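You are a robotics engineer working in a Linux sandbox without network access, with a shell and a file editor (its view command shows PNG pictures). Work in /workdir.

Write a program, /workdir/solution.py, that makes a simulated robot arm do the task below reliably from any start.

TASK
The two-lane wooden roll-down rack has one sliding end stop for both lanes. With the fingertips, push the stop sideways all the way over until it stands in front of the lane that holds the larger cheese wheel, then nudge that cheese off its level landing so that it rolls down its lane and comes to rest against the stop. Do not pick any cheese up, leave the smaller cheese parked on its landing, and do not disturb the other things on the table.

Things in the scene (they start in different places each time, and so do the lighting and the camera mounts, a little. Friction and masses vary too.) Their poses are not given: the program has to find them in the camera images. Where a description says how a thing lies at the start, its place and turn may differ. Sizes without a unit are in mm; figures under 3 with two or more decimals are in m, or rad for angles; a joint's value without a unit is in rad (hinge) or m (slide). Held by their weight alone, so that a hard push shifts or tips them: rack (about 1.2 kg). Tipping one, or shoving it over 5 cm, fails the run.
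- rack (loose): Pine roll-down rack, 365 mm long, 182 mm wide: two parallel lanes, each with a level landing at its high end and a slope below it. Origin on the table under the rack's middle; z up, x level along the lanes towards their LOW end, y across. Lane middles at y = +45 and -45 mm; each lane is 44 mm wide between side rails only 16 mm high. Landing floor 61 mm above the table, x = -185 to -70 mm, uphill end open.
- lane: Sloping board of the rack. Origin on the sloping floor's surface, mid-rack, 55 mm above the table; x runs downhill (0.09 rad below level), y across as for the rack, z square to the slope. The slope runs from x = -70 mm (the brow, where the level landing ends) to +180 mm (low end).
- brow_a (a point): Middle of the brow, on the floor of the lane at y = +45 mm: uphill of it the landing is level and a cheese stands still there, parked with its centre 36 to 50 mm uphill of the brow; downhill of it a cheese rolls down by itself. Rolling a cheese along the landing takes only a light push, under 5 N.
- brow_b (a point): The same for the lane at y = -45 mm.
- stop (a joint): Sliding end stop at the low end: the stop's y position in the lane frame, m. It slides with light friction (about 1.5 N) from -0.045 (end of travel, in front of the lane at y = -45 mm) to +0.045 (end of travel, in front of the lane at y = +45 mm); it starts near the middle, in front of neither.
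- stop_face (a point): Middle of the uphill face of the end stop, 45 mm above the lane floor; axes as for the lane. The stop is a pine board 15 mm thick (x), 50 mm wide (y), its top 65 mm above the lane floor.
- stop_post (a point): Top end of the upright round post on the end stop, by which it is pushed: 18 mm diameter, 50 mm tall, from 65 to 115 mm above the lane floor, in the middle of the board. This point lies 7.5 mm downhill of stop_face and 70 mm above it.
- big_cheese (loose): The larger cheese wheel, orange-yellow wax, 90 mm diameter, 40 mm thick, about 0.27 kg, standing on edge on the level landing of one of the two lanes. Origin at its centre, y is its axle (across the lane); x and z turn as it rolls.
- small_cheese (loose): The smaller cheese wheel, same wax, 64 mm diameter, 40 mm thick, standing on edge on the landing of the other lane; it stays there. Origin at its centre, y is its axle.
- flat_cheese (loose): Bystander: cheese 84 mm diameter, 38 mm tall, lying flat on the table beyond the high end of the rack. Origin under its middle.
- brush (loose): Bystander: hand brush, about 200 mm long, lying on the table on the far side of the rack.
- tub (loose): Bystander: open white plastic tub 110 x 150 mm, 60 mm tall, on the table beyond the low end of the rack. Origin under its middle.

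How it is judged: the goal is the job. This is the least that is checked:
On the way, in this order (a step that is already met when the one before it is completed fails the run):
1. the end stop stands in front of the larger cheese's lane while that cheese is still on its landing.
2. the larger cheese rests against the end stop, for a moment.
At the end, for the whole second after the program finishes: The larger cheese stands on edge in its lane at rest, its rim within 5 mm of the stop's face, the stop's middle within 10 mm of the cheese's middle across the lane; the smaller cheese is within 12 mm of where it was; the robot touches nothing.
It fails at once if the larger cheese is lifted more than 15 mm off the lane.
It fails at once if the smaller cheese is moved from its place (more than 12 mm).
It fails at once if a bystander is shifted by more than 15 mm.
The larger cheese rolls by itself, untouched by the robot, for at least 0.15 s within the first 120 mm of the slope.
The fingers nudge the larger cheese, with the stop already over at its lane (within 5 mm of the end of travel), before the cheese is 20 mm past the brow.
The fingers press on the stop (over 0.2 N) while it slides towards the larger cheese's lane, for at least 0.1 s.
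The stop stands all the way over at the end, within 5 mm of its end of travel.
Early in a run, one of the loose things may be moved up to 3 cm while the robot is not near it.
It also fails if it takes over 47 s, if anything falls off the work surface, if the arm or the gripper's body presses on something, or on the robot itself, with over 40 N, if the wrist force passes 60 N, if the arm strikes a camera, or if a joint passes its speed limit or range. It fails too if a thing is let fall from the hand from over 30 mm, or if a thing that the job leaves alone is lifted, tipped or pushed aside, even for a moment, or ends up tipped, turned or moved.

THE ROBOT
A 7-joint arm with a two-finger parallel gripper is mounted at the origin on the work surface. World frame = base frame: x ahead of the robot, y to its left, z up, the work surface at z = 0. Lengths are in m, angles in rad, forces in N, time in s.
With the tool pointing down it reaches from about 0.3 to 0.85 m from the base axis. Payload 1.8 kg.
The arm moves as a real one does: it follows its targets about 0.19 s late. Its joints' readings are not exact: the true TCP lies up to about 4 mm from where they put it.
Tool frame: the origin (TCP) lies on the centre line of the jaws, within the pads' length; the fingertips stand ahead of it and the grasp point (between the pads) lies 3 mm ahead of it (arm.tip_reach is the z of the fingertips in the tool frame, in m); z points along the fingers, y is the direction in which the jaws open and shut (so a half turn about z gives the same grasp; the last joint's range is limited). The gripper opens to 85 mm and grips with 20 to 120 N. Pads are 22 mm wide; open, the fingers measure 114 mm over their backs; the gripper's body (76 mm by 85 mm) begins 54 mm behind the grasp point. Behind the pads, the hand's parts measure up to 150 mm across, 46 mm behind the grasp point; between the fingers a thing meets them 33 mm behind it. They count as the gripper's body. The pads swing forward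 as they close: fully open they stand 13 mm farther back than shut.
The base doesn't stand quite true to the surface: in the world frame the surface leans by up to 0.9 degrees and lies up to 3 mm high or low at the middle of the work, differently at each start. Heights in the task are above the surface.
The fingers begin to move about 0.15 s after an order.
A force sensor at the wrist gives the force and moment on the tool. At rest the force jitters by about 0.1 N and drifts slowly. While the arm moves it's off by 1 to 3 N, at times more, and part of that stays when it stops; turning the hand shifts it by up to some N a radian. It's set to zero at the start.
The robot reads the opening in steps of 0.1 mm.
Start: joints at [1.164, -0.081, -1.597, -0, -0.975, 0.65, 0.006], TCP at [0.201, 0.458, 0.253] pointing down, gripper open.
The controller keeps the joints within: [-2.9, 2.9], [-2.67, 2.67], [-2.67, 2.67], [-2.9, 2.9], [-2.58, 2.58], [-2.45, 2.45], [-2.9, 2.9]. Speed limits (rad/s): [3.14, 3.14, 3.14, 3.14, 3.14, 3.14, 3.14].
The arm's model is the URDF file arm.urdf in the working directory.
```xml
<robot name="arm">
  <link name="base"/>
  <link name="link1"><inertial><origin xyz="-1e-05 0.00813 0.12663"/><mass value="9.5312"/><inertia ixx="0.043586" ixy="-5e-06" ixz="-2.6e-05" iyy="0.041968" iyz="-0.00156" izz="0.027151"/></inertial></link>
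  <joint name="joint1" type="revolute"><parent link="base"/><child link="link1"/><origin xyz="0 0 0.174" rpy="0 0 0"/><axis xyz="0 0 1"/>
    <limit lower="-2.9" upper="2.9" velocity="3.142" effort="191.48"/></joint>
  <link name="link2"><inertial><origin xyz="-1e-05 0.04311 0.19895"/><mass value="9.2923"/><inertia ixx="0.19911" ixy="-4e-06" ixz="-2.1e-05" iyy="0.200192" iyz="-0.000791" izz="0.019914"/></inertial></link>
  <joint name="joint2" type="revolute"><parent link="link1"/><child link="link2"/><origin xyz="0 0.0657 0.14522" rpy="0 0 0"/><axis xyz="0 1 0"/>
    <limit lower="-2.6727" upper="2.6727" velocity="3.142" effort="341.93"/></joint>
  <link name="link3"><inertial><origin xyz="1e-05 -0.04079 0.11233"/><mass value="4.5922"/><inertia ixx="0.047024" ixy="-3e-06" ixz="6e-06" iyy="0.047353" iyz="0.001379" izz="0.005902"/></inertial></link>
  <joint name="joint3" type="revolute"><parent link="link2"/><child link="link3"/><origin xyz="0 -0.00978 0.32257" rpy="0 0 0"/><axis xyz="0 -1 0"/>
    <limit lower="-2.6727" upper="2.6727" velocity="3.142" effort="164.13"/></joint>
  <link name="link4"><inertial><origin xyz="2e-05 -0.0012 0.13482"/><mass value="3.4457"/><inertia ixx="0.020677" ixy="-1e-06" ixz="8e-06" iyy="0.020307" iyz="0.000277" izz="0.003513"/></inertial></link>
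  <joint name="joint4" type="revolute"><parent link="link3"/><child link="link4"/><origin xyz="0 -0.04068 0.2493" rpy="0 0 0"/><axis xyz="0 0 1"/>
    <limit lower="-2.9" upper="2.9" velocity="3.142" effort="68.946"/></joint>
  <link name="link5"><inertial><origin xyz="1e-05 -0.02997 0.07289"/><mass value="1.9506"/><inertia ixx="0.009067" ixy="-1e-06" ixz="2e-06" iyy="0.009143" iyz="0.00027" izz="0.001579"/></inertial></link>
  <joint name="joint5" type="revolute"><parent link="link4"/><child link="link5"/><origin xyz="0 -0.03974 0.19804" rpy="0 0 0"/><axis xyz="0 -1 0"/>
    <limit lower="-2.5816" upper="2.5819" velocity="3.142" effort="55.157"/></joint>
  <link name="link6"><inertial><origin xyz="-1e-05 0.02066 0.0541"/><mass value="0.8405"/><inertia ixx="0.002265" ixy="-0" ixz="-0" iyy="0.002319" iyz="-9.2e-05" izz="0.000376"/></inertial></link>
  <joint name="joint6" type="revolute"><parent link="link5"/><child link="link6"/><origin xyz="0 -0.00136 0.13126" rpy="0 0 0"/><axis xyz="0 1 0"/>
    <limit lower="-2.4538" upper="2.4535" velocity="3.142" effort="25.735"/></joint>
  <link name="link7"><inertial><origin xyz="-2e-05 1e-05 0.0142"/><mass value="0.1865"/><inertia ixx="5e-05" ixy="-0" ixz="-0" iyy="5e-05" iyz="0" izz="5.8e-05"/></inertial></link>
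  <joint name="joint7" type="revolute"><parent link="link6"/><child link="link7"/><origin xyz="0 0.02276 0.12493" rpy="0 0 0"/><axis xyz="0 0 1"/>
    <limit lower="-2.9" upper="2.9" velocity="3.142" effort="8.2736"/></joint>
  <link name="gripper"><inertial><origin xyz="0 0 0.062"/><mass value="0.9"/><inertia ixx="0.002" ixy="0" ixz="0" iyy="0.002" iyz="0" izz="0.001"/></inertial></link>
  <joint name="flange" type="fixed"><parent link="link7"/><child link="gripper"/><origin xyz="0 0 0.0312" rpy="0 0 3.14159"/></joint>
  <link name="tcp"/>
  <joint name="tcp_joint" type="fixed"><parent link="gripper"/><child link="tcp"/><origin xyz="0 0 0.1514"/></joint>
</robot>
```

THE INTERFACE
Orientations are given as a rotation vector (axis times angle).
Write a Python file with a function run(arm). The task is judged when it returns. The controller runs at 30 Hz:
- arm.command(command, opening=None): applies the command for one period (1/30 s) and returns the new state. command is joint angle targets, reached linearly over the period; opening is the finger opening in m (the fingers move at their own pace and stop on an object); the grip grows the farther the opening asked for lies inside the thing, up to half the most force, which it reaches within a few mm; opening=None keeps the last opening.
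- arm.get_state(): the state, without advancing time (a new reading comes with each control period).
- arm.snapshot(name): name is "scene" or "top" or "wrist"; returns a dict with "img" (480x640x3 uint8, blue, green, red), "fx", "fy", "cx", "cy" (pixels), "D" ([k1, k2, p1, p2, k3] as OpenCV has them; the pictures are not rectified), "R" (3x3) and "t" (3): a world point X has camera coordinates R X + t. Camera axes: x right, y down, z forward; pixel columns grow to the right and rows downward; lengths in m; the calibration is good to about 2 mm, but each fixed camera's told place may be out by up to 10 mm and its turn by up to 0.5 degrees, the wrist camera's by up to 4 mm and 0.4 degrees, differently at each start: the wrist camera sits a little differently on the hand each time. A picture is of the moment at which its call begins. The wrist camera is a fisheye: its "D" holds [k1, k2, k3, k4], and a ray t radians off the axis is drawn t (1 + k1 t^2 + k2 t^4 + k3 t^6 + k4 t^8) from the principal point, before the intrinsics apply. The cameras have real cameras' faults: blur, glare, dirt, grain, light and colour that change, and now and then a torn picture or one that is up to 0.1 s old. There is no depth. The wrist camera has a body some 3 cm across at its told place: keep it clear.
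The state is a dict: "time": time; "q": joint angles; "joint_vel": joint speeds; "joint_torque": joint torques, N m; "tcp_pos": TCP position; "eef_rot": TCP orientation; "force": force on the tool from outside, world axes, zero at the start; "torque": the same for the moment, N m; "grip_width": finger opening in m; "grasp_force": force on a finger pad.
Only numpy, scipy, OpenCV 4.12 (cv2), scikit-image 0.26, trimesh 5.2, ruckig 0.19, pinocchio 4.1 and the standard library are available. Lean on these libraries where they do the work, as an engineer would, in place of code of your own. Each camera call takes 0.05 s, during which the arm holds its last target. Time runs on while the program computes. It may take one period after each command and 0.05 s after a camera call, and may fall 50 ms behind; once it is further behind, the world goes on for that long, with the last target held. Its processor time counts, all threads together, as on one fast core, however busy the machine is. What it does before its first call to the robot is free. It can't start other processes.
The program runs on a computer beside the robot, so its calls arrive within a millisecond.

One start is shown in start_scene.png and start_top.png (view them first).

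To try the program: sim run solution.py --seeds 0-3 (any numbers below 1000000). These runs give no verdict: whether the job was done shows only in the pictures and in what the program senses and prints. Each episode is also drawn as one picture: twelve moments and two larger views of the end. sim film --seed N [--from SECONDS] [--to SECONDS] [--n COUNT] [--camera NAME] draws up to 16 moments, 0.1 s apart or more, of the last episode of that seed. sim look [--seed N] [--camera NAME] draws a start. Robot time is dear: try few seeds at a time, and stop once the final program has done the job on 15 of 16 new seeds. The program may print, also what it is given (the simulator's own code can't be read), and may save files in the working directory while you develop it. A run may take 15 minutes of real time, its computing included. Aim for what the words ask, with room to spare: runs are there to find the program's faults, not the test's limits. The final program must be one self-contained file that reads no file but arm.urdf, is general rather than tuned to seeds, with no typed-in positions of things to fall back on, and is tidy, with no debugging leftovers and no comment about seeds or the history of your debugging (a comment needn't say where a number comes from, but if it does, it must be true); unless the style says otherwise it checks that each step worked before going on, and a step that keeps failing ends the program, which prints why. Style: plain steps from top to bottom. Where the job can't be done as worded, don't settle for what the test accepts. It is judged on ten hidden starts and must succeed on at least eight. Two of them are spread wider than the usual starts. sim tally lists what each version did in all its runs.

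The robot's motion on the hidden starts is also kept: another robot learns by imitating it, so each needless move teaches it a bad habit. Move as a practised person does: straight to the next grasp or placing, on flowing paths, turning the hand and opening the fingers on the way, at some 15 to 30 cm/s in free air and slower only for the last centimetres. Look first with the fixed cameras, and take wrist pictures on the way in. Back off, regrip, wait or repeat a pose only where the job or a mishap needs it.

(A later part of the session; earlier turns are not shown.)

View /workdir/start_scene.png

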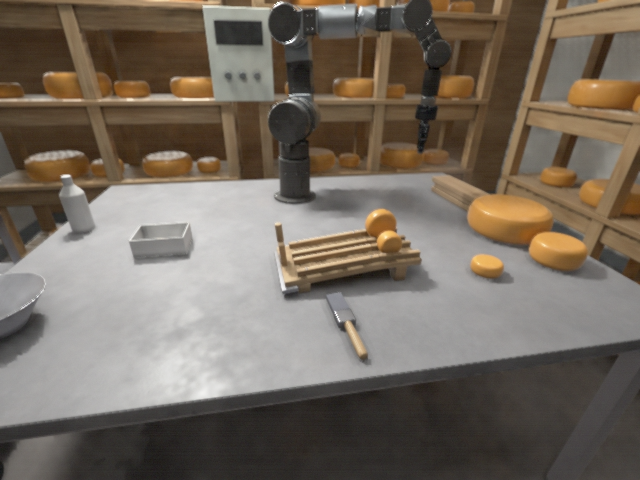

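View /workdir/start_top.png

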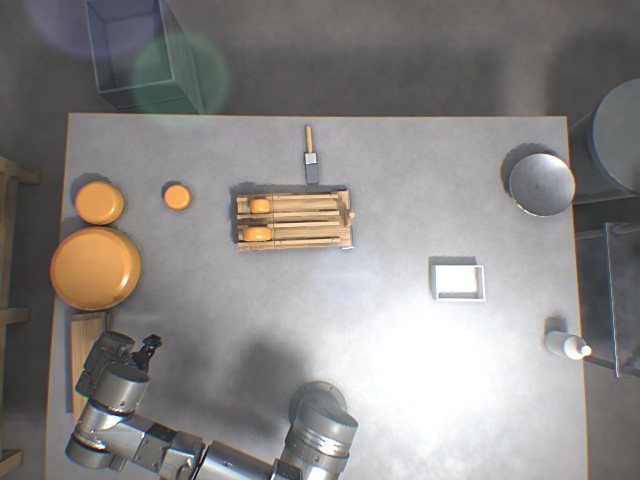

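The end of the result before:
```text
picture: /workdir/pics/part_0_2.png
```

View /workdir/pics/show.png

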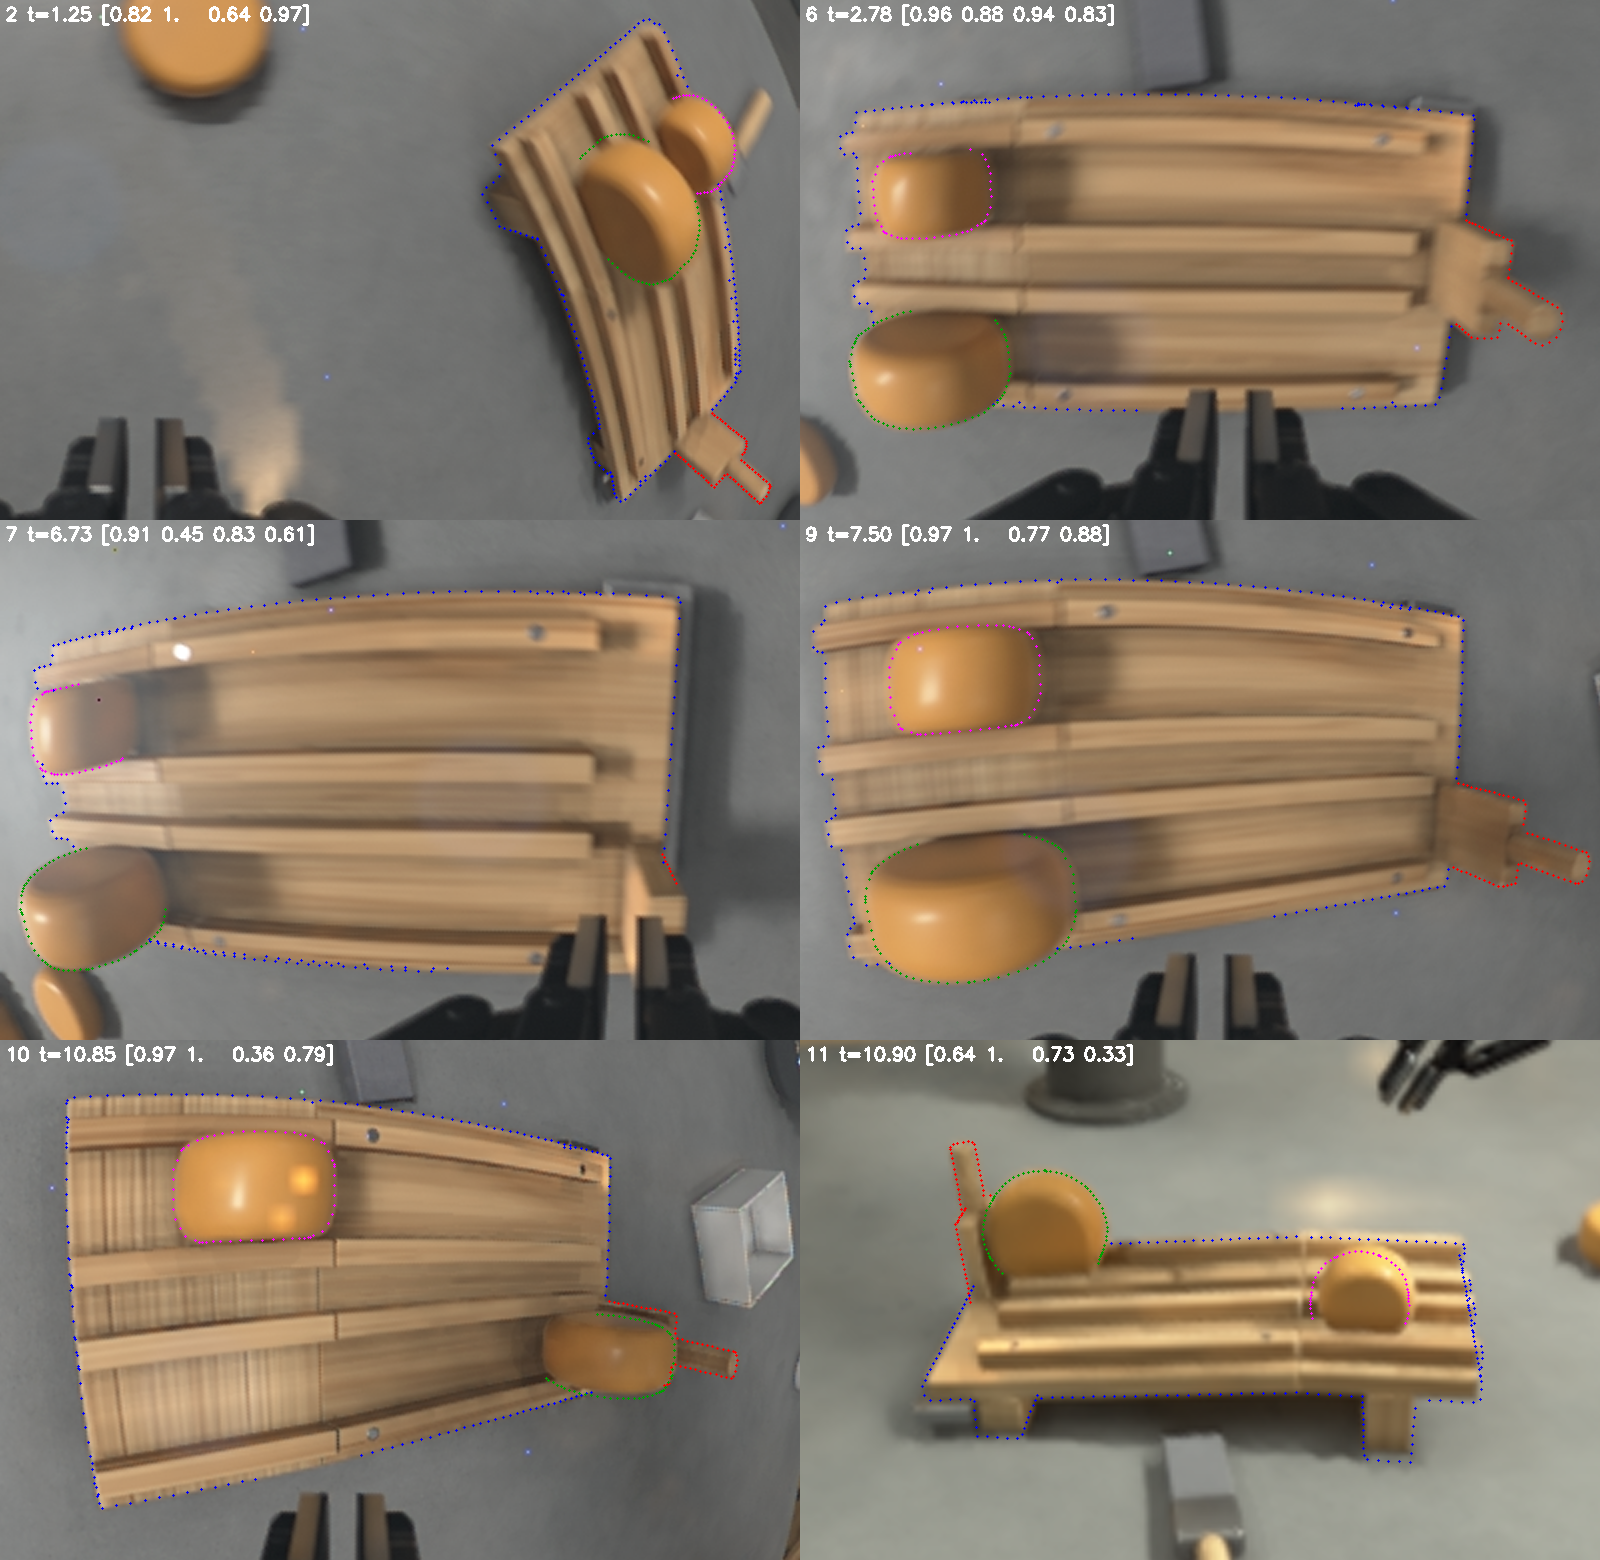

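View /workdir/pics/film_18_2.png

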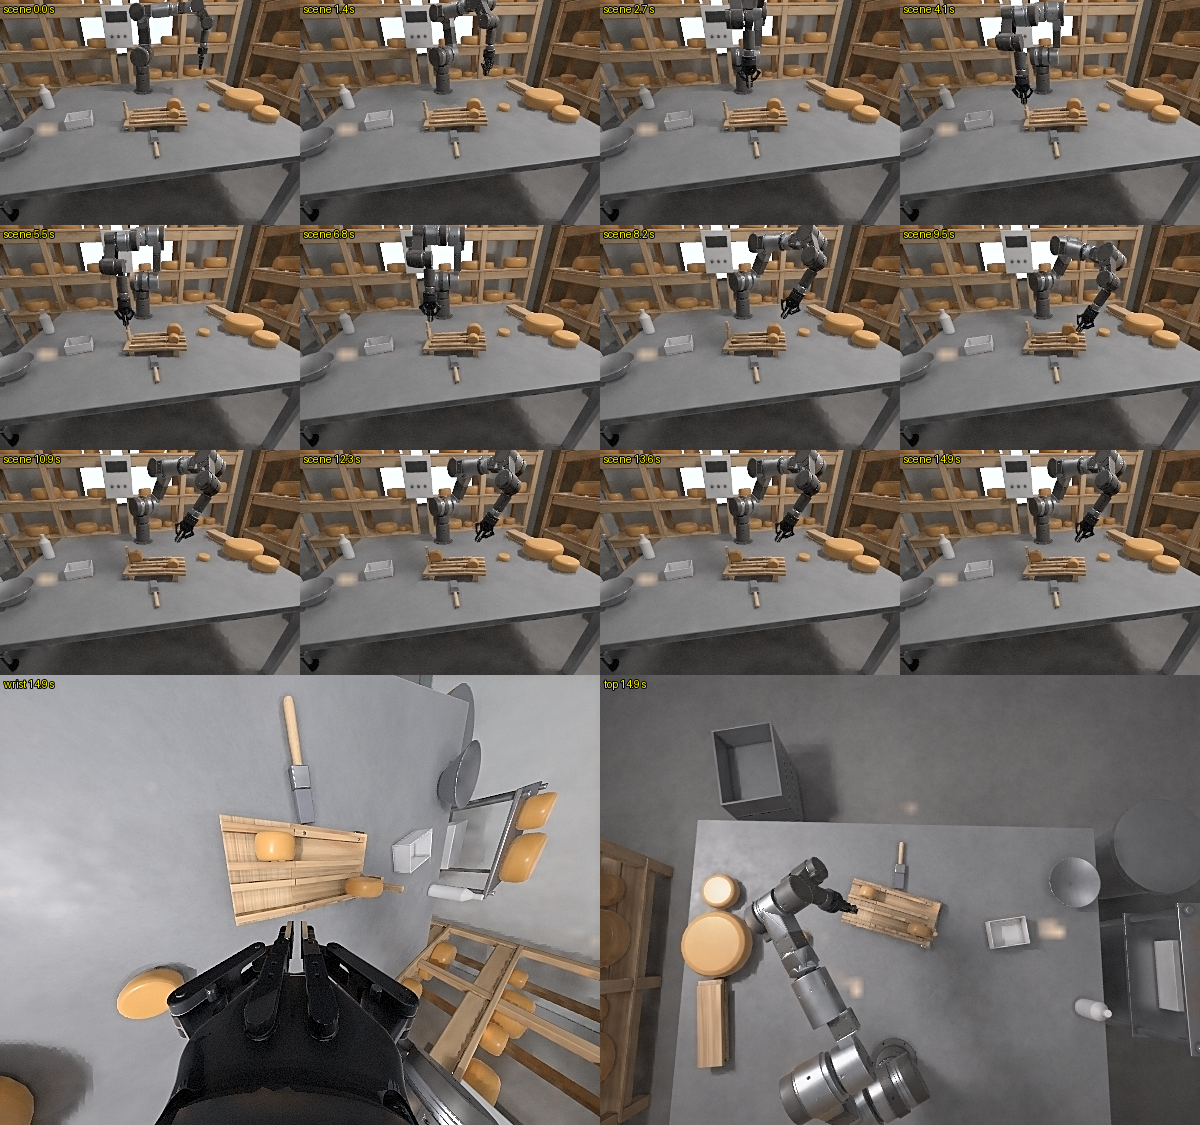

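```bash
cd /workdir; python3 - <<'E'
s=open('solution.py').read()
def rep(a,b):
    global s
    assert s.count(a)==1,(a,s.count(a)); s=s.replace(a,b)
rep('''[(95, 480), (95, 375), (235, 310), (262, 310), (278, 270), (354, 270),
                            (370, 310), (397, 310), (537, 375), (537, 480)]''','''[(95, 480), (95, 368), (230, 305), (255, 305), (265, 264), (355, 264),
                            (365, 305), (390, 305), (525, 368), (525, 480)]''')
rep('''    """state: x, y, z, roll, pitch, yaw, the stop's y, the larger and the smaller cheese's x."""''',
'''    """state: x, y, z, roll, pitch, yaw; the stop's y; the larger and the smaller cheese's x;
    and their sideways play in their lanes."""''')
rep("stop, big, small = rack.state[STOP:]","stop, big, small, big_play, small_play = rack.state[STOP:]")
rep("(big, y, floor_z","(big, y + big_play, floor_z"); rep("(small, -y, LANDING_Z","(small, small_play - y, LANDING_Z")
rep("0.1, 0.01, 0.015, 0.015])","0.1, 0.01, 0.015, 0.015, 0.001, 0.001])")
rep("expected[2:5] = 0","expected[2:5] = expected[SMALL + 1:] = 0")
rep('''        x_axis, y_axis, _ = rack.axes.T
''','''        along, across, _ = (push @ rack.axes).T
''')
rep('''(movers == STOP) * (push @ y_axis),
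                         (movers == BIG) * (push @ x_axis), (movers == SMALL) * (push @ x_axis)]''','''(movers == STOP) * across,
                         (movers == BIG) * along, (movers == SMALL) * along,
                         (movers == BIG) * across, (movers == SMALL) * across]''')
rep("np.zeros(9)","np.zeros_like(spread)")
rep("PARKED_X, PARKED_X]), side)","PARKED_X, PARKED_X, 0, 0]), side)")
a=s.index("class Tracker:"); b=s.index("# ---------------------------------------------------------------- moving")
s=s[:a]+'''class Tracker:
    """Keeps the estimate of the rack up to date from wrist pictures."""

    def __init__(self, arm, rack):
        self.arm, self.rack = arm, rack
        self.forget()

    def forget(self):
        """Drop the sightings so far; for when something has been pushed."""
        self.sightings = {mover: [] for mover in MOVERS}

    def look(self, doubt_lane=False):
        """Take a wrist picture. True once the rack and the stop have each been seen twice alike."""
        picture = take_picture(self.arm, "wrist")
        rack, found = fit(picture, self.rack)
        if doubt_lane and found[BIG] + found[SMALL] < 0.9:
            other, found_other = fit(picture, replace(rack, side=-rack.side))
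            if found_other[BIG] + found_other[SMALL] > found[BIG] + found[SMALL] + 0.4:
                rack, found = other, found_other
                self.rack = replace(self.rack, side=rack.side)
                self.sightings[BIG], self.sightings[SMALL] = [], []

        # The median of the last three sightings outvotes a torn or late picture.
        for mover, entries in zip(MOVERS, (POSE, STOP, BIG, SMALL)):
            if min(found[FRAME], found[mover]) > 0.5:
                self.sightings[mover] = self.sightings[mover][-2:] + [rack.state[entries]]
                self.rack = self.rack.with_value(entries, np.median(self.sightings[mover], axis=0))
        poses = [np.linalg.norm(pose[:3] - self.rack.state[:3]) < 0.005 for pose in self.sightings[FRAME]]
        stops = [abs(y - self.rack.state[STOP]) < 0.002 for y in self.sightings[STOP]]
        return sum(poses) >= 2 and sum(stops) >= 2


'''+s[b:]
rep("FRAME = 0                                          # the mover of the parts fixed to the rack","FRAME = 0                                          # the mover of the parts fixed to the rack\nMOVERS = (FRAME, STOP, BIG, SMALL)")
s=s.replace("fromkeys((FRAME, STOP, BIG, SMALL),","fromkeys(MOVERS,").replace("""20)
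                  for mover in (FRAME, STOP, BIG, SMALL)}""","20) for mover in MOVERS}")
a=s.index("    def glide("); b=s.index("def pose_at(")
s=s[:a]+'''    def glide(self, route, end_speed=0.0, top_speed=CRUISE, look=None, look_from=0.0, look_until=0.0):
        """Follow the spline whose control poses route() gives, carrying on from the present motion.

        look() is called at intervals while the way left is between look_from and look_until. The
        hand waits at look_until for as long as look() does not say that it is sure.
        """
        start = [self.pose, self.pose + 0.1 * self.velocity]
        eased = smooth = np.array(route())
        index = np.arange(200)
        knots = np.r_[0, 0, 0, np.linspace(0, index[-1], len(smooth)), [index[-1]] * 3]
        basis = BSpline.design_matrix(index, knots, 3).toarray()
        at, speed = 0.0, np.linalg.norm(self.velocity[:3])
        sure, looks, since_look, owed = look is None, 0, np.inf, 0.0
        while at < index[-1]:
            eased = eased + 0.3 * (np.array(route()) - eased)
            smooth = smooth + 0.3 * (eased - smooth)
            curve = basis @ np.vstack([start, smooth])
            way, limit = speed_limits(curve[:, :3], top_speed, end_speed)
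            gone = np.interp(at, index, way)
            left = way[-1] - gone
            allowed = max(np.interp(gone + speed * PERIOD, way, limit), CREEP_SPEED)
            if not sure:
                allowed = min(allowed, np.sqrt(2 * ACCELERATION * max(left - look_until - 0.01, 0)))
            speed = np.clip(allowed, speed - 2 * ACCELERATION * PERIOD, speed + ACCELERATION * PERIOD)

            # The target stands still during a picture: half of that time is made up before, half after.
            looking = since_look >= LOOK_INTERVAL and left < look_from and (left > look_until or not sure)
            elapsed = PERIOD + owed + (SNAPSHOT_TIME / 2 if looking else 0)
            at = np.interp(gone + speed * elapsed, way, index)
            pose = np.array([np.interp(at, index, column) for column in curve.T])
            if end_speed and at == index[-1]:
                pose += (curve[-1] - curve[-2]) / (way[-1] - way[-2]) * (speed * elapsed - left)
            self.command(pose, elapsed)
            since_look, owed = since_look + PERIOD, 0.0
            if looking:
                sure, looks, since_look, owed = look(), looks + 1, 0.0, SNAPSHOT_TIME / 2
                if looks > 15 and not sure:
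                    raise Failure("the wrist camera gives no steady view of the rack and its stop")


def speed_limits(points, top_speed, end_speed):
    """The way along a path, and the speeds that leave time to slow for its bends and its end."""
    steps = np.diff(points, axis=0)
    lengths = np.linalg.norm(steps, axis=1) + 1e-9
    way = np.r_[0, np.cumsum(lengths)]
    bend = np.linalg.norm(np.diff(steps / lengths[:, None], axis=0), axis=1) / lengths[1:]
    squares = np.r_[top_speed ** 2, np.minimum(ACCELERATION / (bend + 1e-9), top_speed ** 2), end_speed ** 2]
    squares = np.minimum.accumulate((squares + 2 * BRAKING * way)[::-1])[::-1] - 2 * BRAKING * way
    return way, np.sqrt(np.maximum(squares, 0))


'''+s[b:]
s=s[:s.index("PUSH_X, _, PUSH_Z")]+'''PUSH_X, _, PUSH_Z = from_lane([POST_X, 0, POST_TOP - 0.018])
TOUCH = POST_RADIUS + PAD_HALF_WIDTH - 0.001       # from the post's axis to the tips that touch it
PASS_Z = 0.23


def reach_post(hand, tracker):
    """Fly along the rack, watching it, and come down beside the post, facing the lane to be closed."""
    def route():
        rack = tracker.rack
        touch = rack.state[STOP] - rack.side * TOUCH
        towards_base = -np.sign(rack.axes[:2, 1] @ rack.state[:2])
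        return [pose_at(rack, -0.05, touch - rack.side * 0.03 + towards_base * 0.05, PASS_Z + 0.01),
                pose_at(rack, PUSH_X - 0.03, touch - rack.side * 0.03, PASS_Z),
                pose_at(rack, PUSH_X, touch - rack.side * 0.032, PUSH_Z + 0.04),
                pose_at(rack, PUSH_X, touch - rack.side * 0.030, PUSH_Z),
                pose_at(rack, PUSH_X, touch - rack.side * 0.012, PUSH_Z)]

    tracker.forget()
    hand.glide(route, SLIDE_SPEED, look=lambda: tracker.look(doubt_lane=True), look_from=0.6, look_until=0.13)


def first_touch(places, resistances, expected):
    """The place near the expected one at which the resistance stepped up, if it clearly did."""
    steps = [(np.mean(resistances[k:k + 4]) - np.mean(resistances[k - 4:k]), (places[k - 1] + places[k]) / 2)
             for k in range(4, len(places) - 3) if abs(places[k] - expected) < 0.008]
    return max(steps + [(0.6, expected)])[1]


def slide_stop(hand, rack, extra):
    """Push the post through the rest of its travel, counted from where the fingers feel it.

    The rack slides almost as easily as the stop, so the end of the travel cannot be felt in time.
    """
    direction = rack.side * rack.axes[:, 1]
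    expected = pose_at(rack, PUSH_X, rack.state[STOP] - rack.side * TOUCH, PUSH_Z)[:3] @ direction
    travel = LANE_Y - rack.side * rack.state[STOP] + extra
    touch, places, resistances = expected, [], []
    while (left := touch + travel - hand.pose[:3] @ direction) > 1e-5:
        speed = np.clip(np.sqrt(BRAKING * left / 2), CREEP_SPEED, SLIDE_SPEED)
        hand.command(hand.pose + np.r_[direction * min(speed * PERIOD, left), 0, 0, 0])
        places.append(hand.tips() @ direction)
        resistances.append(-hand.state["force"] @ direction)
        if places[-1] > expected + 0.015:
            touch = first_touch(places, resistances, expected)
        if resistances[-1] > np.median(resistances) + 5:
            break
    hand.wait(2 * PERIOD)


def leave_post(hand, tracker):
    """Draw back from the post and head up the lane. True if the stop is then seen all the way over."""
    def route():
        rack = tracker.rack
        return [hand_back,
                pose_at(rack, 0.10, rack.side * 0.02, PASS_Z - 0.02, 0.2 * LEAN),
                pose_at(rack, 0.0, rack.side * 0.035, PASS_Z - 0.02, 0.5 * LEAN),
                pose_at(rack, -0.10, rack.side * LANE_Y, PASS_Z - 0.025, 0.75 * LEAN)]

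    side = tracker.rack.side
    hand_back = hand.pose + np.r_[tracker.rack.axes @ (-0.008, -side * 0.014, 0.012), 0, 0, 0]
    tracker.rack = tracker.rack.with_value(STOP, side * LANE_Y)
    tracker.forget()
    hand.glide(route, CRUISE, look=tracker.look, look_from=0.23, look_until=0.005)
    return side * tracker.rack.state[STOP] > LANE_Y - 0.003


def nudge_cheese(hand, rack):
    """Come down behind the larger cheese, roll it just over the brow, and lift away."""
    x, y = rack.state[BIG], rack.side * LANE_Y
    behind = BIG_RADIUS + FINGER_BACK * np.cos(LEAN)
    z = floor_z(x) + BIG_RADIUS - 0.012
    release = np.clip(x + 0.02, BROW + 0.012, RESTING_X) - behind
    hand.glide(lambda: [pose_at(rack, x - behind - 0.02, y, z + 0.10, LEAN),
                        pose_at(rack, x - behind - 0.028, y, z + 0.04, LEAN),
                        pose_at(rack, x - behind - 0.024, y, z, LEAN),
                        pose_at(rack, x - behind - 0.008, y, z, LEAN)], NUDGE_SPEED)
    hand.glide(lambda: [pose_at(rack, release - 0.01, y, z, LEAN),
                        pose_at(rack, release - 0.005, y, z, LEAN)], NUDGE_SPEED, NUDGE_SPEED)
    hand.glide(lambda: [pose_at(rack, release + 0.006, y, z + 0.02, LEAN),
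                        pose_at(rack, release - 0.01, y, z + 0.09, LEAN)], top_speed=0.18)


def watch_cheese(hand, rack):
    """Wait for the larger cheese to stand still against the stop. Gives its x wherever it stands."""
    for _ in range(12):
        hand.wait(0.07)
        for camera in ("scene", "wrist"):
            fit(take_picture(hand.arm, camera), rack.with_value(BIG, RESTING_X))
    return RESTING_X


def run(arm):
    try:
        tracker = Tracker(arm, survey(arm))
        hand = Hand(arm)

        for attempt in range(TRIES):
            reach_post(hand, tracker)
            slide_stop(hand, tracker.rack, extra=0.001 + 0.003 * attempt)
            if leave_post(hand, tracker):
                break
        else:
            raise Failure("the stop does not go all the way over")

        nudge_cheese(hand, tracker.rack)
        watch_cheese(hand, tracker.rack)
    except Failure as failure:
        print("Gave up:", failure)
'''
open('solution.py','w').write(s)
E
cat >> dev/wrap_tail.py <<'E'
_ft=first_touch; _seen=[]
def first_touch(p,r,e):
    o=_ft(p,r,e)
    if not _seen: _seen.append(1); print('touch-expected %.1f'%((o-e)*1e3),' '.join('%.0f:%.1f'%((a-e)*1e3,b) for a,b in zip(p,r)))
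    return o
E
bash dev/go.sh 0-3; python3 dev/rep.py 4
```

```text
seed 0: ran (12.01 s, 0.07 s of it while the program computed)
  peaks (forces smoothed over 0.04 s; joint_speed as a share of its limit): {'wrist_N': 3.7, 'joint_speed': 0.26}
  printed:
    touch-expected -5.1 -19:0.8 -17:0.7 -16:1.6 -15:1.6 -14:2.0 -13:1.9 -11:2.1 -9:1.7 -7:1.8 -5:1.4 -5:3.6 -4:3.8 -2:3.4 1:3.4 3:3.3 4:3.5 6:3.6 8:3.6 10:3.7 11:3.7 13:3.2 15:3.1
    /workdir/data/run_1799215649510689543.pkl [('reach_post', 0.17), ('slide_stop', 3.59), ('leave_post', 4.59), ('nudge_cheese', 6.01), ('watch_cheese', 8.71)]
seed 1: ran (12.6 s, 0.07 s of it while the program computed)
  peaks (forces smoothed over 0.04 s; joint_speed as a share of its limit): {'wrist_N': 2.72, 'joint_speed': 0.25}
  printed:
    touch-expected -6.5 -21:-0.0 -18:-1.0 -16:-1.1 -14:-0.9 -13:-0.9 -12:-1.1 -11:-1.1 -9:-0.9 -7:-0.9 -6:0.5 -5:1.4 -3:1.3 -1:1.1 1:1.0 3:0.9 5:0.7 6:1.0 8:1.2 10:1.0 12:1.0 14:1.0 16:0.8
    /workdir/data/run_1799215650387972701.pkl [('reach_post', 0.17), ('slide_stop', 3.72), ('leave_post', 5.15), ('nudge_cheese', 6.57), ('watch_cheese', 9.3)]
seed 2: ran (12.45 s, 0.08 s of it while the program computed)
  peaks (forces smoothed over 0.04 s; joint_speed as a share of its limit): {'wrist_N': 3.38, 'joint_speed': 0.26}
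  printed:
    touch-expected -6.7 -20:-0.9 -18:-0.9 -16:-0.4 -15:-0.8 -13:-0.3 -12:-0.3 -10:0.0 -9:-0.1 -7:0.2 -6:2.3 -5:2.6 -3:1.7 -1:1.2 1:0.3 3:1.0 5:1.2 7:1.8 8:1.7 10:1.8 12:1.0 14:1.2 15:1.2
    /workdir/data/run_1799215648687154203.pkl [('reach_post', 0.18), ('slide_stop', 3.7), ('leave_post', 5.07), ('nudge_cheese', 6.38), ('watch_cheese', 9.15)]
seed 3: ran (12.47 s, 0.07 s of it while the program computed)
  peaks (forces smoothed over 0.04 s; joint_speed as a share of its limit): {'wrist_N': 2.99, 'joint_speed': 0.3}
  printed:
    touch-expected -2.1 -21:0.2 -17:-0.5 -15:-0.2 -13:-0.3 -12:0.2 -11:0.4 -10:0.3 -8:0.1 -6:0.3 -4:0.5 -3:0.3 -2:2.6 -0:2.4 1:2.3 3:2.1 5:1.7 7:1.5 9:1.8 11:1.5 13:1.7 14:1.7 16:1.7
    /workdir/data/run_1799215647538347598.pkl [('reach_post', 0.17), ('slide_stop', 3.83), ('leave_post', 5.19), ('nudge_cheese', 6.51), ('watch_cheese', 9.18)]
seed 0 drawn, picture: /workdir/pics/film_22_0.png
seed 1 drawn, picture: /workdir/pics/film_22_1.png
seed 2 drawn, picture: /workdir/pics/film_22_2.png
seed 3 drawn, picture: /workdir/pics/film_22_3.png
4 run
data/run_1799215647538347598.pkl [('reach_post', 0.175), ('slide_stop', 3.825), ('leave_post', 5.1917), ('nudge_cheese', 6.5083), ('watch_cheese', 9.175)]
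 1.41 wrist -1 [ 0.5373 -0.053  -0.0044 -0.0012  0.0031 -1.5357  0.0039 -0.111  -0.1176  0.0002 -0.0001] [0.98 1.   0.4  0.82]
 1.79 wrist -1 [ 0.5378 -0.0533 -0.0053 -0.0005  0.0039 -1.5345  0.0035 -0.1084 -0.1168 -0.0003  0.0004] [0.89 1.   0.62 0.62]
 2.17 wrist -1 [ 0.5387 -0.0523 -0.005  -0.0015  0.0035 -1.535   0.0028 -0.1116 -0.1185  0.0001 -0.0001] [0.95 1.   0.48 0.71]
 2.56 wrist -1 [ 0.5399 -0.0512 -0.0033 -0.0005  0.0025 -1.5311  0.0023 -0.1116 -0.1157  0.     -0.0001] [0.96 1.   0.52 0.82]
 2.94 wrist -1 [ 0.5407 -0.0525 -0.0012 -0.0001  0.0005 -1.5306  0.0039 -0.1103 -0.1187  0.0003 -0.    ] [0.98 0.71 0.8  0.74]
 5.69 wrist -1 [ 0.541  -0.0524 -0.0016  0.0022  0.0014 -1.5381 -0.041  -0.1106 -0.121   0.     -0.    ] [0.94 0.8  0.92 1.  ]
 6.08 wrist -1 [ 0.5392 -0.0518 -0.0032 -0.0001  0.0003 -1.5394 -0.0431 -0.109  -0.1211  0.0003  0.0001] [0.99 0.98 0.72 0.82]
 6.46 wrist -1 [ 0.5383 -0.052  -0.0052 -0.001   0.0036 -1.5398 -0.0446 -0.1072 -0.1176 -0.     -0.0003] [0.96 1.   0.62 0.69]
 9.24 scene -1 [ 0.5549 -0.0562 -0.0042  0.0018 -0.001  -1.5212 -0.0453  0.1148 -0.12    0.0001 -0.0001] [0.65 0.93 0.78 0.68]
 9.29 wrist -1 [ 0.538  -0.0562 -0.006  -0.0029  0.0048 -1.54   -0.0457  0.1183 -0.1197  0.0005 -0.0001] [0.97 0.98 0.67 0.79]
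 9.41 scene -1 [ 0.5541 -0.0569 -0.0048  0.0017 -0.0007 -1.5201 -0.0457  0.1179 -0.1206  0.0001 -0.0001] [0.64 0.92 0.98 0.66]
 9.46 wrist -1 [ 0.538  -0.0562 -0.0059 -0.0026  0.0049 -1.5402 -0.0456  0.1184 -0.1197  0.0004 -0.0001] [0.97 0.98 0.62 0.74]
 9.57 scene -1 [ 0.5542 -0.0569 -0.0048  0.0016 -0.0008 -1.5199 -0.0458  0.1179 -0.1206  0.0001 -0.0001] [0.65 0.93 0.98 0.66]
 9.62 wrist -1 [ 0.538  -0.0562 -0.006  -0.0031  0.0048 -1.5401 -0.0457  0.1184 -0.1196  0.0005 -0.0001] [0.98 1.   0.64 0.74]
 9.74 scene -1 [ 0.5542 -0.0569 -0.0049  0.0017 -0.0008 -1.5201 -0.0457  0.1179 -0.1207  0.0001 -0.0001] [0.66 0.92 0.97 0.64]
 9.79 wrist -1 [ 0.538  -0.0562 -0.006  -0.0031  0.0047 -1.5399 -0.0457  0.1183 -0.1196  0.0005 -0.0001] [0.98 0.98 0.64 0.74]
 9.91 scene -1 [ 0.5541 -0.0569 -0.0049  0.0017 -0.0007 -1.5202 -0.0457  0.1179 -0.1206  0.0001 -0.0001] [0.64 0.92 0.97 0.62]
 9.96 wrist -1 [ 0.538  -0.0562 -0.006  -0.0032  0.0047 -1.5399 -0.0457  0.1182 -0.1196  0.0005 -0.0001] [0.98 1.   0.64 0.76]
10.07 scene -1 [ 0.5542 -0.0569 -0.0049  0.0017 -0.0007 -1.52   -0.0457  0.1178 -0.1206  0.0001 -0.0001] [0.65 0.92 0.98 0.6 ]
10.12 wrist -1 [ 0.538  -0.0562 -0.006  -0.0029  0.0047 -1.54   -0.0457  0.1184 -0.1197  0.0005 -0.0001] [0.98 1.   0.66 0.74]
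10.24 scene -1 [ 0.554  -0.0569 -0.0049  0.0018 -0.0007 -1.5195 -0.0458  0.1179 -0.1207  0.0001 -0.0001] [0.66 0.92 0.98 0.68]
10.29 wrist -1 [ 0.538  -0.0562 -0.006  -0.0029  0.0049 -1.54   -0.0457  0.1183 -0.1197  0.0005 -0.0001] [0.99 0.98 0.64 0.74]
10.41 scene -1 [ 0.554  -0.0569 -0.0049  0.0017 -0.0007 -1.5207 -0.0457  0.1179 -0.1207  0.0001 -0.0001] [0.64 0.92 0.98 0.64]
10.46 wrist -1 [ 0.538  -0.0561 -0.006  -0.0029  0.005  -1.5398 -0.0457  0.1185 -0.1197  0.0006 -0.0001] [0.98 0.98 0.66 0.74]
10.57 scene -1 [ 0.5541 -0.0569 -0.0049  0.0016 -0.0009 -1.5203 -0.0458  0.1178 -0.1207  0.0001 -0.0001] [0.65 0.92 0.98 0.57]
10.62 wrist -1 [ 0.538  -0.0561 -0.006  -0.0028  0.0049 -1.5397 -0.0457  0.1183 -0.1197  0.0005 -0.0001] [0.97 1.   0.66 0.74]
10.74 scene -1 [ 0.554  -0.0569 -0.0049  0.0017 -0.0007 -1.5199 -0.0458  0.1179 -0.1207  0.0001 -0.0001] [0.64 0.92 0.97 0.66]
10.79 wrist -1 [ 0.538  -0.0562 -0.006  -0.0031  0.0049 -1.5398 -0.0458  0.1183 -0.1197  0.0006 -0.0001] [0.97 1.   0.68 0.72]
10.91 scene -1 [ 0.5541 -0.0569 -0.0049  0.0017 -0.0007 -1.5206 -0.0458  0.1179 -0.1206  0.0001 -0.0001] [0.64 0.92 0.98 0.64]
10.96 wrist -1 [ 0.538  -0.0562 -0.006  -0.003   0.0048 -1.5398 -0.0458  0.1183 -0.1196  0.0005 -0.0001] [0.97 1.   0.64 0.72]
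11.07 scene -1 [ 0.5541 -0.0569 -0.0049  0.0017 -0.0007 -1.52   -0.0458  0.1179 -0.1206  0.0001 -0.0001] [0.65 0.92 0.98 0.62]
11.12 wrist -1 [ 0.538  -0.0562 -0.006  -0.003   0.0049 -1.5397 -0.0458  0.1185 -0.1195  0.0006 -0.0001] [0.97 1.   0.68 0.81]
data/run_1799215648687154203.pkl [('reach_post', 0.1833), ('slide_stop', 3.7), ('leave_post', 5.0667), ('nudge_cheese', 6.3833), ('watch_cheese', 9.15)]
 1.25 wrist -1 [ 0.5848  0.0121 -0.0021  0.0002  0.0018 -1.7807  0.0057 -0.1185 -0.1111  0.0001 -0.    ] [0.78 1.   0.63 0.95]
 1.63 wrist -1 [ 0.5852  0.013  -0.0026  0.0004  0.003  -1.7852  0.0057 -0.1129 -0.1101  0.      0.0002] [0.91 1.   0.56 0.88]
 2.02 wrist -1 [ 0.5844  0.0152 -0.0022 -0.004   0.0049 -1.7863  0.0062 -0.1127 -0.1107  0.0003  0.0005] [0.89 0.99 0.72 0.82]
 2.40 wrist -1 [ 0.5857  0.0168 -0.0012 -0.0013  0.0036 -1.7838  0.0061 -0.116  -0.11   -0.0001  0.0002] [0.92 1.   0.56 0.89]
 2.78 wrist -1 [ 0.587   0.0175 -0.0004 -0.0019  0.0005 -1.7799  0.0061 -0.1162 -0.1105  0.      0.0003] [0.94 0.91 0.94 0.73]
 5.57 wrist -1 [ 0.5854  0.0196 -0.0016  0.0003  0.0025 -1.801  -0.0416 -0.1166 -0.1118 -0.0001  0.0002] [0.92 0.55 0.88 0.66]
 5.95 wrist -1 [ 0.584   0.0186 -0.0023 -0.0024  0.0013 -1.8012 -0.0426 -0.1156 -0.1111  0.0004  0.0001] [0.99 0.88 0.98 0.85]
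 6.33 wrist -1 [ 0.5831  0.0179 -0.0029 -0.0024  0.0023 -1.8023 -0.043  -0.1143 -0.1111  0.0002  0.    ] [0.95 1.   0.76 0.94]
 9.22 scene -1 [ 0.5968  0.0213 -0.0039 -0.0008  0.0041 -1.791  -0.0435  0.1023 -0.1099  0.0001  0.    ] [0.61 0.92 0.7  0.22]
 9.27 wrist -1 [ 0.5826  0.0157 -0.0028 -0.0051  0.0042 -1.7995 -0.045   0.12   -0.1122  0.0005  0.0002] [0.97 1.   0.55 0.84]
 9.38 scene -1 [ 0.5953  0.0203 -0.0042  0.0002  0.0041 -1.7805 -0.0451  0.1192 -0.1074  0.0001 -0.    ] [0.63 0.98 0.94 0.28]
 9.43 wrist -1 [ 0.5825  0.0156 -0.0028 -0.0065  0.0043 -1.7992 -0.0453  0.1199 -0.1126  0.0006  0.0001] [0.97 1.   0.59 0.84]
 9.55 scene -1 [ 0.5957  0.0203 -0.004   0.0002  0.0042 -1.7815 -0.045   0.1191 -0.1068  0.0001 -0.    ] [0.62 0.98 0.94 0.27]
 9.60 wrist -1 [ 0.5825  0.0155 -0.0029 -0.0068  0.0044 -1.7995 -0.0454  0.1199 -0.1127  0.0007  0.0001] [0.97 1.   0.59 0.84]
 9.72 scene -1 [ 0.5955  0.0203 -0.0041  0.0002  0.0041 -1.7809 -0.0451  0.1193 -0.1071  0.0001 -0.    ] [0.61 0.98 0.95 0.27]
 9.77 wrist -1 [ 0.5825  0.0155 -0.003  -0.007   0.0046 -1.7994 -0.0454  0.1201 -0.1127  0.0007  0.0001] [0.96 1.   0.58 0.84]
 9.88 scene -1 [ 0.5951  0.0204 -0.0041  0.0004  0.0041 -1.7811 -0.0448  0.1197 -0.1073  0.0001 -0.    ] [0.63 0.98 0.97 0.28]
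 9.93 wrist -1 [ 0.5825  0.0156 -0.0028 -0.0065  0.005  -1.7992 -0.0453  0.1197 -0.113   0.0006  0.0001] [0.95 1.   0.58 0.83]
10.05 scene -1 [ 0.5961  0.0203 -0.0039 -0.0002  0.0042 -1.7826 -0.0449  0.1192 -0.1067  0.0001 -0.    ] [0.62 0.98 0.95 0.33]
10.10 wrist -1 [ 0.5825  0.0156 -0.0029 -0.0067  0.0049 -1.7992 -0.0454  0.1206 -0.1128  0.0007  0.0001] [0.97 0.98 0.65 0.81]
10.22 scene -1 [ 0.5954  0.0203 -0.004   0.0003  0.0042 -1.7823 -0.0447  0.1197 -0.1068  0.0001 -0.    ] [0.62 0.98 0.95 0.34]
10.27 wrist -1 [ 0.5825  0.0156 -0.0028 -0.0064  0.0049 -1.7991 -0.0454  0.1202 -0.1126  0.0006  0.0001] [0.98 0.98 0.61 0.84]
10.38 scene -1 [ 0.5954  0.0203 -0.0041  0.0002  0.0042 -1.7818 -0.0448  0.1196 -0.1067  0.0001 -0.    ] [0.61 0.98 0.95 0.34]
10.43 wrist -1 [ 0.5825  0.0157 -0.0027 -0.0061  0.0047 -1.7991 -0.0453  0.1199 -0.1126  0.0005  0.0002] [0.97 0.98 0.62 0.81]
10.55 scene -1 [ 0.5955  0.0203 -0.004   0.0003  0.0041 -1.7823 -0.0447  0.1197 -0.1068  0.0001 -0.    ] [0.61 0.98 0.95 0.32]
10.60 wrist -1 [ 0.5825  0.0154 -0.0029 -0.0067  0.0052 -1.7995 -0.0454  0.1205 -0.1127  0.0007  0.0001] [0.95 0.98 0.61 0.86]
10.72 scene -1 [ 0.5951  0.0204 -0.0041  0.0005  0.0041 -1.7812 -0.0448  0.1197 -0.1069  0.0001 -0.    ] [0.62 0.98 0.95 0.31]
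10.77 wrist -1 [ 0.5825  0.0155 -0.0029 -0.0064  0.0053 -1.7999 -0.0452  0.1232 -0.1128  0.0007  0.0001] [0.96 1.   0.62 0.84]
10.88 scene -1 [ 0.5956  0.0204 -0.0039  0.0002  0.0043 -1.7829 -0.0446  0.1197 -0.1066  0.0001 -0.    ] [0.61 0.98 0.95 0.34]
10.93 wrist -1 [ 0.5825  0.0156 -0.0028 -0.0058  0.0055 -1.8    -0.0451  0.1242 -0.1128  0.0006  0.    ] [0.97 1.   0.52 0.83]
11.05 scene -1 [ 0.5954  0.0204 -0.004   0.0003  0.0042 -1.7822 -0.0447  0.1196 -0.1067  0.0001 -0.    ] [0.61 0.98 0.95 0.34]
11.10 wrist -1 [ 0.5825  0.0156 -0.0029 -0.0062  0.0053 -1.7997 -0.0451  0.1212 -0.1123  0.0007 -0.    ] [0.98 1.   0.57 0.88]
data/run_1799215649510689543.pkl [('reach_post', 0.175), ('slide_stop', 3.5917), ('leave_post', 4.5917), ('nudge_cheese', 6.0083), ('watch_cheese', 8.7083)]
 1.18 wrist -1 [ 0.5671  0.0189 -0.0016  0.0007  0.0015 -1.833  -0.0063 -0.1115 -0.1108  0.0001  0.0001] [0.86 0.71 0.58 1.  ]
 1.56 wrist -1 [ 0.5681  0.0216 -0.0008 -0.0009  0.0049 -1.8267 -0.0106 -0.1111 -0.1074  0.0005  0.0001] [0.94 0.97 0.81 0.93]
 1.94 wrist -1 [ 0.5683  0.0245  0.0006 -0.0042  0.005  -1.8258 -0.0115 -0.1075 -0.1066  0.0004  0.0005] [0.88 1.   0.55 0.8 ]
 2.33 wrist -1 [ 0.5684  0.0264  0.0023  0.      0.0024 -1.8142 -0.012  -0.1136 -0.1057 -0.0004  0.0004] [0.92 1.   0.61 0.59]
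 2.71 wrist -1 [ 0.5698  0.0256  0.0025 -0.0008 -0.0009 -1.8139 -0.0141 -0.112  -0.1089  0.     -0.    ] [0.91 0.8  0.81 0.69]
 5.09 wrist -1 [ 0.5677  0.0275  0.0034 -0.0024  0.0026 -1.8318 -0.0404 -0.1136 -0.1083 -0.      0.0003] [0.94 0.5  0.75 0.83]
 5.47 wrist -1 [ 0.5667  0.0274  0.0017 -0.0044  0.0002 -1.8346 -0.0436 -0.1098 -0.1086  0.0002  0.0004] [0.98 0.83 0.91 0.85]
 5.86 wrist -1 [ 0.5663  0.0266  0.0012 -0.0019  0.0005 -1.836  -0.0428 -0.1102 -0.1093  0.0003 -0.0001] [0.93 1.   0.77 0.79]
 8.78 scene -1 [ 0.5615  0.0269  0.0055 -0.0016 -0.001  -1.8126 -0.0401  0.1062 -0.1079 -0.0001  0.    ] [0.65 0.62 0.81 0.51]
 8.82 wrist -1 [ 0.5655  0.0242  0.0011 -0.0034  0.0086 -1.8329 -0.0437  0.1256 -0.1109  0.0003  0.0001] [0.97 0.88 0.53 0.7 ]
 8.94 scene -1 [ 0.5618  0.0249  0.0061 -0.0023 -0.0007 -1.8193 -0.0389  0.1227 -0.1092 -0.0001  0.    ] [0.65 0.68 0.92 0.51]
 8.99 wrist -1 [ 0.5654  0.0239  0.0013 -0.0024  0.0077 -1.8329 -0.0436  0.1187 -0.1107  0.0001  0.    ] [0.98 0.87 0.37 0.71]
 9.11 scene -1 [ 0.5631  0.0242  0.0059 -0.0012 -0.0011 -1.8173 -0.0416  0.1223 -0.1091 -0.0001  0.    ] [0.53 0.63 0.75 0.57]
 9.16 wrist -1 [ 0.5654  0.0239  0.0013 -0.0026  0.008  -1.8332 -0.0435  0.1191 -0.1109  0.0001  0.    ] [0.96 0.92 0.36 0.81]
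 9.28 scene -1 [ 0.5615  0.0247  0.0065 -0.0027 -0.0006 -1.8168 -0.0405  0.1228 -0.1092 -0.0001  0.    ] [0.58 0.7  0.74 0.62]
 9.32 wrist -1 [ 0.5654  0.0239  0.0013 -0.0025  0.0078 -1.8332 -0.0436  0.1192 -0.1109  0.0001  0.    ] [0.97 0.92 0.31 0.76]
 9.44 scene -1 [ 0.5636  0.0239  0.0065 -0.002  -0.0008 -1.8163 -0.043   0.1213 -0.1105 -0.0001  0.    ] [0.63 0.74 0.69 0.59]
 9.49 wrist -1 [ 0.5654  0.024   0.0013 -0.0019  0.0082 -1.8336 -0.0434  0.1186 -0.1112  0.0001  0.    ] [0.97 0.9  0.33 0.72]
 9.61 scene -1 [ 0.5635  0.0244  0.0058 -0.0024 -0.0011 -1.8101 -0.0429  0.123  -0.1101 -0.0001  0.    ] [0.68 0.7  0.65 0.64]
 9.66 wrist -1 [ 0.5654  0.0239  0.0013 -0.0024  0.0079 -1.833  -0.0435  0.1194 -0.1112  0.0002 -0.    ] [0.97 0.9  0.33 0.67]
 9.78 scene -1 [ 0.5613  0.0248  0.006  -0.0021 -0.0009 -1.8098 -0.0407  0.1226 -0.1094 -0.0001  0.    ] [0.6  0.68 0.8  0.52]
 9.82 wrist -1 [ 0.5654  0.024   0.0013 -0.0021  0.0082 -1.8332 -0.0435  0.1193 -0.1112  0.0002  0.    ] [0.97 0.92 0.35 0.72]
 9.94 scene -1 [ 0.5629  0.0243  0.0059 -0.0016 -0.0006 -1.8147 -0.0418  0.1229 -0.1091 -0.0001  0.    ] [0.68 0.72 0.72 0.63]
 9.99 wrist -1 [ 0.5654  0.0239  0.0013 -0.0023  0.0082 -1.8336 -0.0434  0.1191 -0.1112  0.0001 -0.    ] [0.97 0.87 0.32 0.71]
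10.11 scene -1 [ 0.5627  0.0241  0.0059 -0.0011 -0.0004 -1.8133 -0.0426  0.1219 -0.1099 -0.0001 -0.    ] [0.59 0.75 0.72 0.68]
10.16 wrist -1 [ 0.5654  0.0239  0.0013 -0.0024  0.0084 -1.8332 -0.0436  0.1192 -0.111   0.0001  0.    ] [0.96 0.9  0.3  0.78]
10.28 scene -1 [ 0.5614  0.0248  0.0057 -0.0019 -0.0005 -1.8146 -0.0396  0.1225 -0.1093 -0.0001  0.    ] [0.6  0.7  0.86 0.62]
10.32 wrist -1 [ 0.5654  0.0239  0.0014 -0.0019  0.0085 -1.8334 -0.0434  0.1194 -0.1111  0.0001 -0.    ] [0.96 0.87 0.32 0.78]
10.44 scene -1 [ 0.5625  0.0242  0.0061 -0.0009 -0.0007 -1.8207 -0.0413  0.123  -0.1104 -0.0001  0.    ] [0.62 0.68 0.81 0.59]
10.49 wrist -1 [ 0.5654  0.0239  0.0013 -0.0023  0.0082 -1.8335 -0.0434  0.1192 -0.111   0.0001  0.    ] [0.97 0.88 0.32 0.72]
10.61 scene -1 [ 0.5626  0.0237  0.0066 -0.0001 -0.0013 -1.8193 -0.0422  0.1207 -0.111  -0.0001 -0.    ] [0.68 0.72 0.73 0.42]
10.66 wrist -1 [ 0.5654  0.0239  0.0013 -0.0023  0.0084 -1.8333 -0.0435  0.1195 -0.1111  0.0001  0.    ] [0.96 0.88 0.3  0.76]
data/run_1799215650387972701.pkl [('reach_post', 0.1667), ('slide_stop', 3.7167), ('leave_post', 5.15), ('nudge_cheese', 6.5667), ('watch_cheese', 9.3)]
 1.30 wrist -1 [ 0.6338  0.0588 -0.0035 -0.0047  0.001  -1.346   0.0085 -0.1099 -0.1132  0.0003  0.0003] [0.98 0.99 0.64 0.88]
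 1.68 wrist -1 [ 0.6331  0.0592 -0.0025 -0.0051  0.0026 -1.3501  0.0106 -0.1134 -0.1138 -0.0001  0.0004] [0.9  1.   0.57 0.71]
 2.07 wrist -1 [ 0.6339  0.0604 -0.0015 -0.0035  0.0043 -1.349   0.0104 -0.11   -0.1134 -0.      0.0002] [0.94 1.   0.36 0.53]
 2.07 wrist 1 [ 0.6339  0.0604 -0.0013 -0.0026  0.0052 -1.3484  0.0104 -0.0988 -0.121   0.0002 -0.0003] [0.96 0.99 0.33 0.53]
 2.45 wrist -1 [ 0.6355  0.0615 -0.0007 -0.0042  0.0003 -1.3486  0.01   -0.1103 -0.1153 -0.0001  0.0002] [0.92 1.   0.74 0.89]
 2.83 wrist -1 [ 0.6366  0.0611  0.0001 -0.0036 -0.     -1.3437  0.0084 -0.1135 -0.1168  0.      0.0002] [0.98 0.82 0.87 0.62]
 5.65 wrist -1 [ 0.6355  0.0618  0.0003 -0.0031 -0.0008 -1.358  -0.0427 -0.1145 -0.1153  0.0004 -0.    ] [0.9  0.5  0.75 0.84]
 6.03 wrist -1 [ 0.6341  0.0615 -0.0018 -0.0059 -0.0016 -1.3616 -0.0423 -0.1126 -0.1177  0.0005  0.0003] [0.98 0.81 0.88 0.78]
 6.42 wrist -1 [ 0.6335  0.0605 -0.0032 -0.0053 -0.0023 -1.3644 -0.0422 -0.1106 -0.1158  0.0006 -0.0001] [0.92 0.92 0.62 0.85]
 9.37 scene -1 [ 0.6596  0.0573 -0.0018  0.0006 -0.0009 -1.3577 -0.0463  0.1138 -0.1102 -0.     -0.    ] [0.64 0.58 0.74 0.69]
 9.42 wrist -1 [ 0.6335  0.0569 -0.0034 -0.0024  0.0048 -1.3625 -0.0424  0.1177 -0.1189  0.      0.0002] [0.93 0.75 0.31 0.72]
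 9.53 scene -1 [ 0.6597  0.0555 -0.0018  0.0005 -0.0013 -1.3533 -0.0461  0.1237 -0.1116 -0.     -0.    ] [0.64 0.6  0.67 0.76]
 9.58 wrist -1 [ 0.6335  0.0568 -0.0034 -0.0027  0.0048 -1.3622 -0.0425  0.1173 -0.119  -0.      0.0002] [0.96 0.77 0.32 0.72]
 9.70 scene -1 [ 0.66    0.0551 -0.0016  0.0003 -0.001  -1.3528 -0.0458  0.1232 -0.1121 -0.     -0.    ] [0.57 0.64 0.67 0.78]
 9.75 wrist -1 [ 0.6335  0.0568 -0.0035 -0.0025  0.0051 -1.3624 -0.0424  0.118  -0.1189  0.      0.0002] [0.95 0.76 0.31 0.75]
 9.87 scene -1 [ 0.6599  0.0553 -0.0017  0.0006 -0.0011 -1.3559 -0.0459  0.1235 -0.1119 -0.     -0.    ] [0.62 0.63 0.67 0.76]
 9.92 wrist -1 [ 0.6335  0.0567 -0.0035 -0.0021  0.0049 -1.3625 -0.0424  0.1178 -0.1191  0.      0.0001] [0.95 0.75 0.34 0.72]
10.03 scene -1 [ 0.66    0.0554 -0.0017  0.0005 -0.0012 -1.3543 -0.0462  0.1236 -0.1117 -0.     -0.    ] [0.64 0.6  0.67 0.77]
10.08 wrist -1 [ 0.6336  0.0567 -0.0034 -0.0018  0.005  -1.3624 -0.0423  0.1173 -0.1191  0.      0.0001] [0.95 0.73 0.28 0.67]
10.20 scene -1 [ 0.6598  0.0549 -0.0018  0.0002 -0.0011 -1.3529 -0.0458  0.123  -0.1125 -0.     -0.    ] [0.57 0.65 0.67 0.8 ]
10.25 wrist -1 [ 0.6336  0.0567 -0.0035 -0.0017  0.0048 -1.3624 -0.0423  0.1175 -0.1191  0.      0.0001] [0.95 0.75 0.32 0.68]
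10.37 scene -1 [ 0.6596  0.0552 -0.0019  0.0006 -0.0013 -1.3555 -0.0459  0.1235 -0.112  -0.     -0.    ] [0.61 0.63 0.67 0.79]
10.42 wrist -1 [ 0.6336  0.0567 -0.0034 -0.0016  0.005  -1.3626 -0.0422  0.1173 -0.1192  0.      0.0001] [0.95 0.75 0.27 0.69]
10.53 scene -1 [ 0.6601  0.0552 -0.0017  0.0004 -0.0011 -1.3538 -0.0459  0.1234 -0.1119 -0.     -0.    ] [0.62 0.63 0.67 0.78]
10.58 wrist -1 [ 0.6336  0.0567 -0.0034 -0.0019  0.005  -1.3623 -0.0423  0.1184 -0.1192  0.      0.0001] [0.94 0.75 0.34 0.75]
10.70 scene -1 [ 0.6598  0.0553 -0.0016  0.0004 -0.0009 -1.354  -0.0459  0.1235 -0.1118 -0.     -0.    ] [0.63 0.63 0.67 0.78]
10.75 wrist -1 [ 0.6335  0.0567 -0.0035 -0.0021  0.0054 -1.3625 -0.0423  0.1185 -0.1192  0.0001  0.0001] [0.94 0.77 0.32 0.81]
10.87 scene -1 [ 0.6601  0.0551 -0.0017  0.0005 -0.001  -1.355  -0.0458  0.1234 -0.1119 -0.     -0.    ] [0.6  0.63 0.67 0.77]
10.92 wrist -1 [ 0.6335  0.0567 -0.0035 -0.0018  0.0051 -1.3627 -0.0422  0.118  -0.1192  0.      0.0001] [0.95 0.76 0.26 0.74]
11.03 scene -1 [ 0.6597  0.0553 -0.0017  0.0003 -0.0012 -1.353  -0.046   0.1235 -0.1119 -0.     -0.    ] [0.62 0.6  0.67 0.73]
11.08 wrist -1 [ 0.6335  0.0568 -0.0034 -0.0018  0.0057 -1.3625 -0.0423  0.1184 -0.1191  0.0001  0.0001] [0.96 0.73 0.32 0.77]
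11.20 scene -1 [ 0.6601  0.0552 -0.0016  0.0006 -0.0008 -1.3551 -0.046   0.1235 -0.112  -0.     -0.    ] [0.58 0.63 0.65 0.75]
11.25 wrist -1 [ 0.6335  0.0567 -0.0034 -0.002   0.0052 -1.3623 -0.0424  0.118  -0.119   0.      0.0001] [0.95 0.76 0.28 0.74]
```

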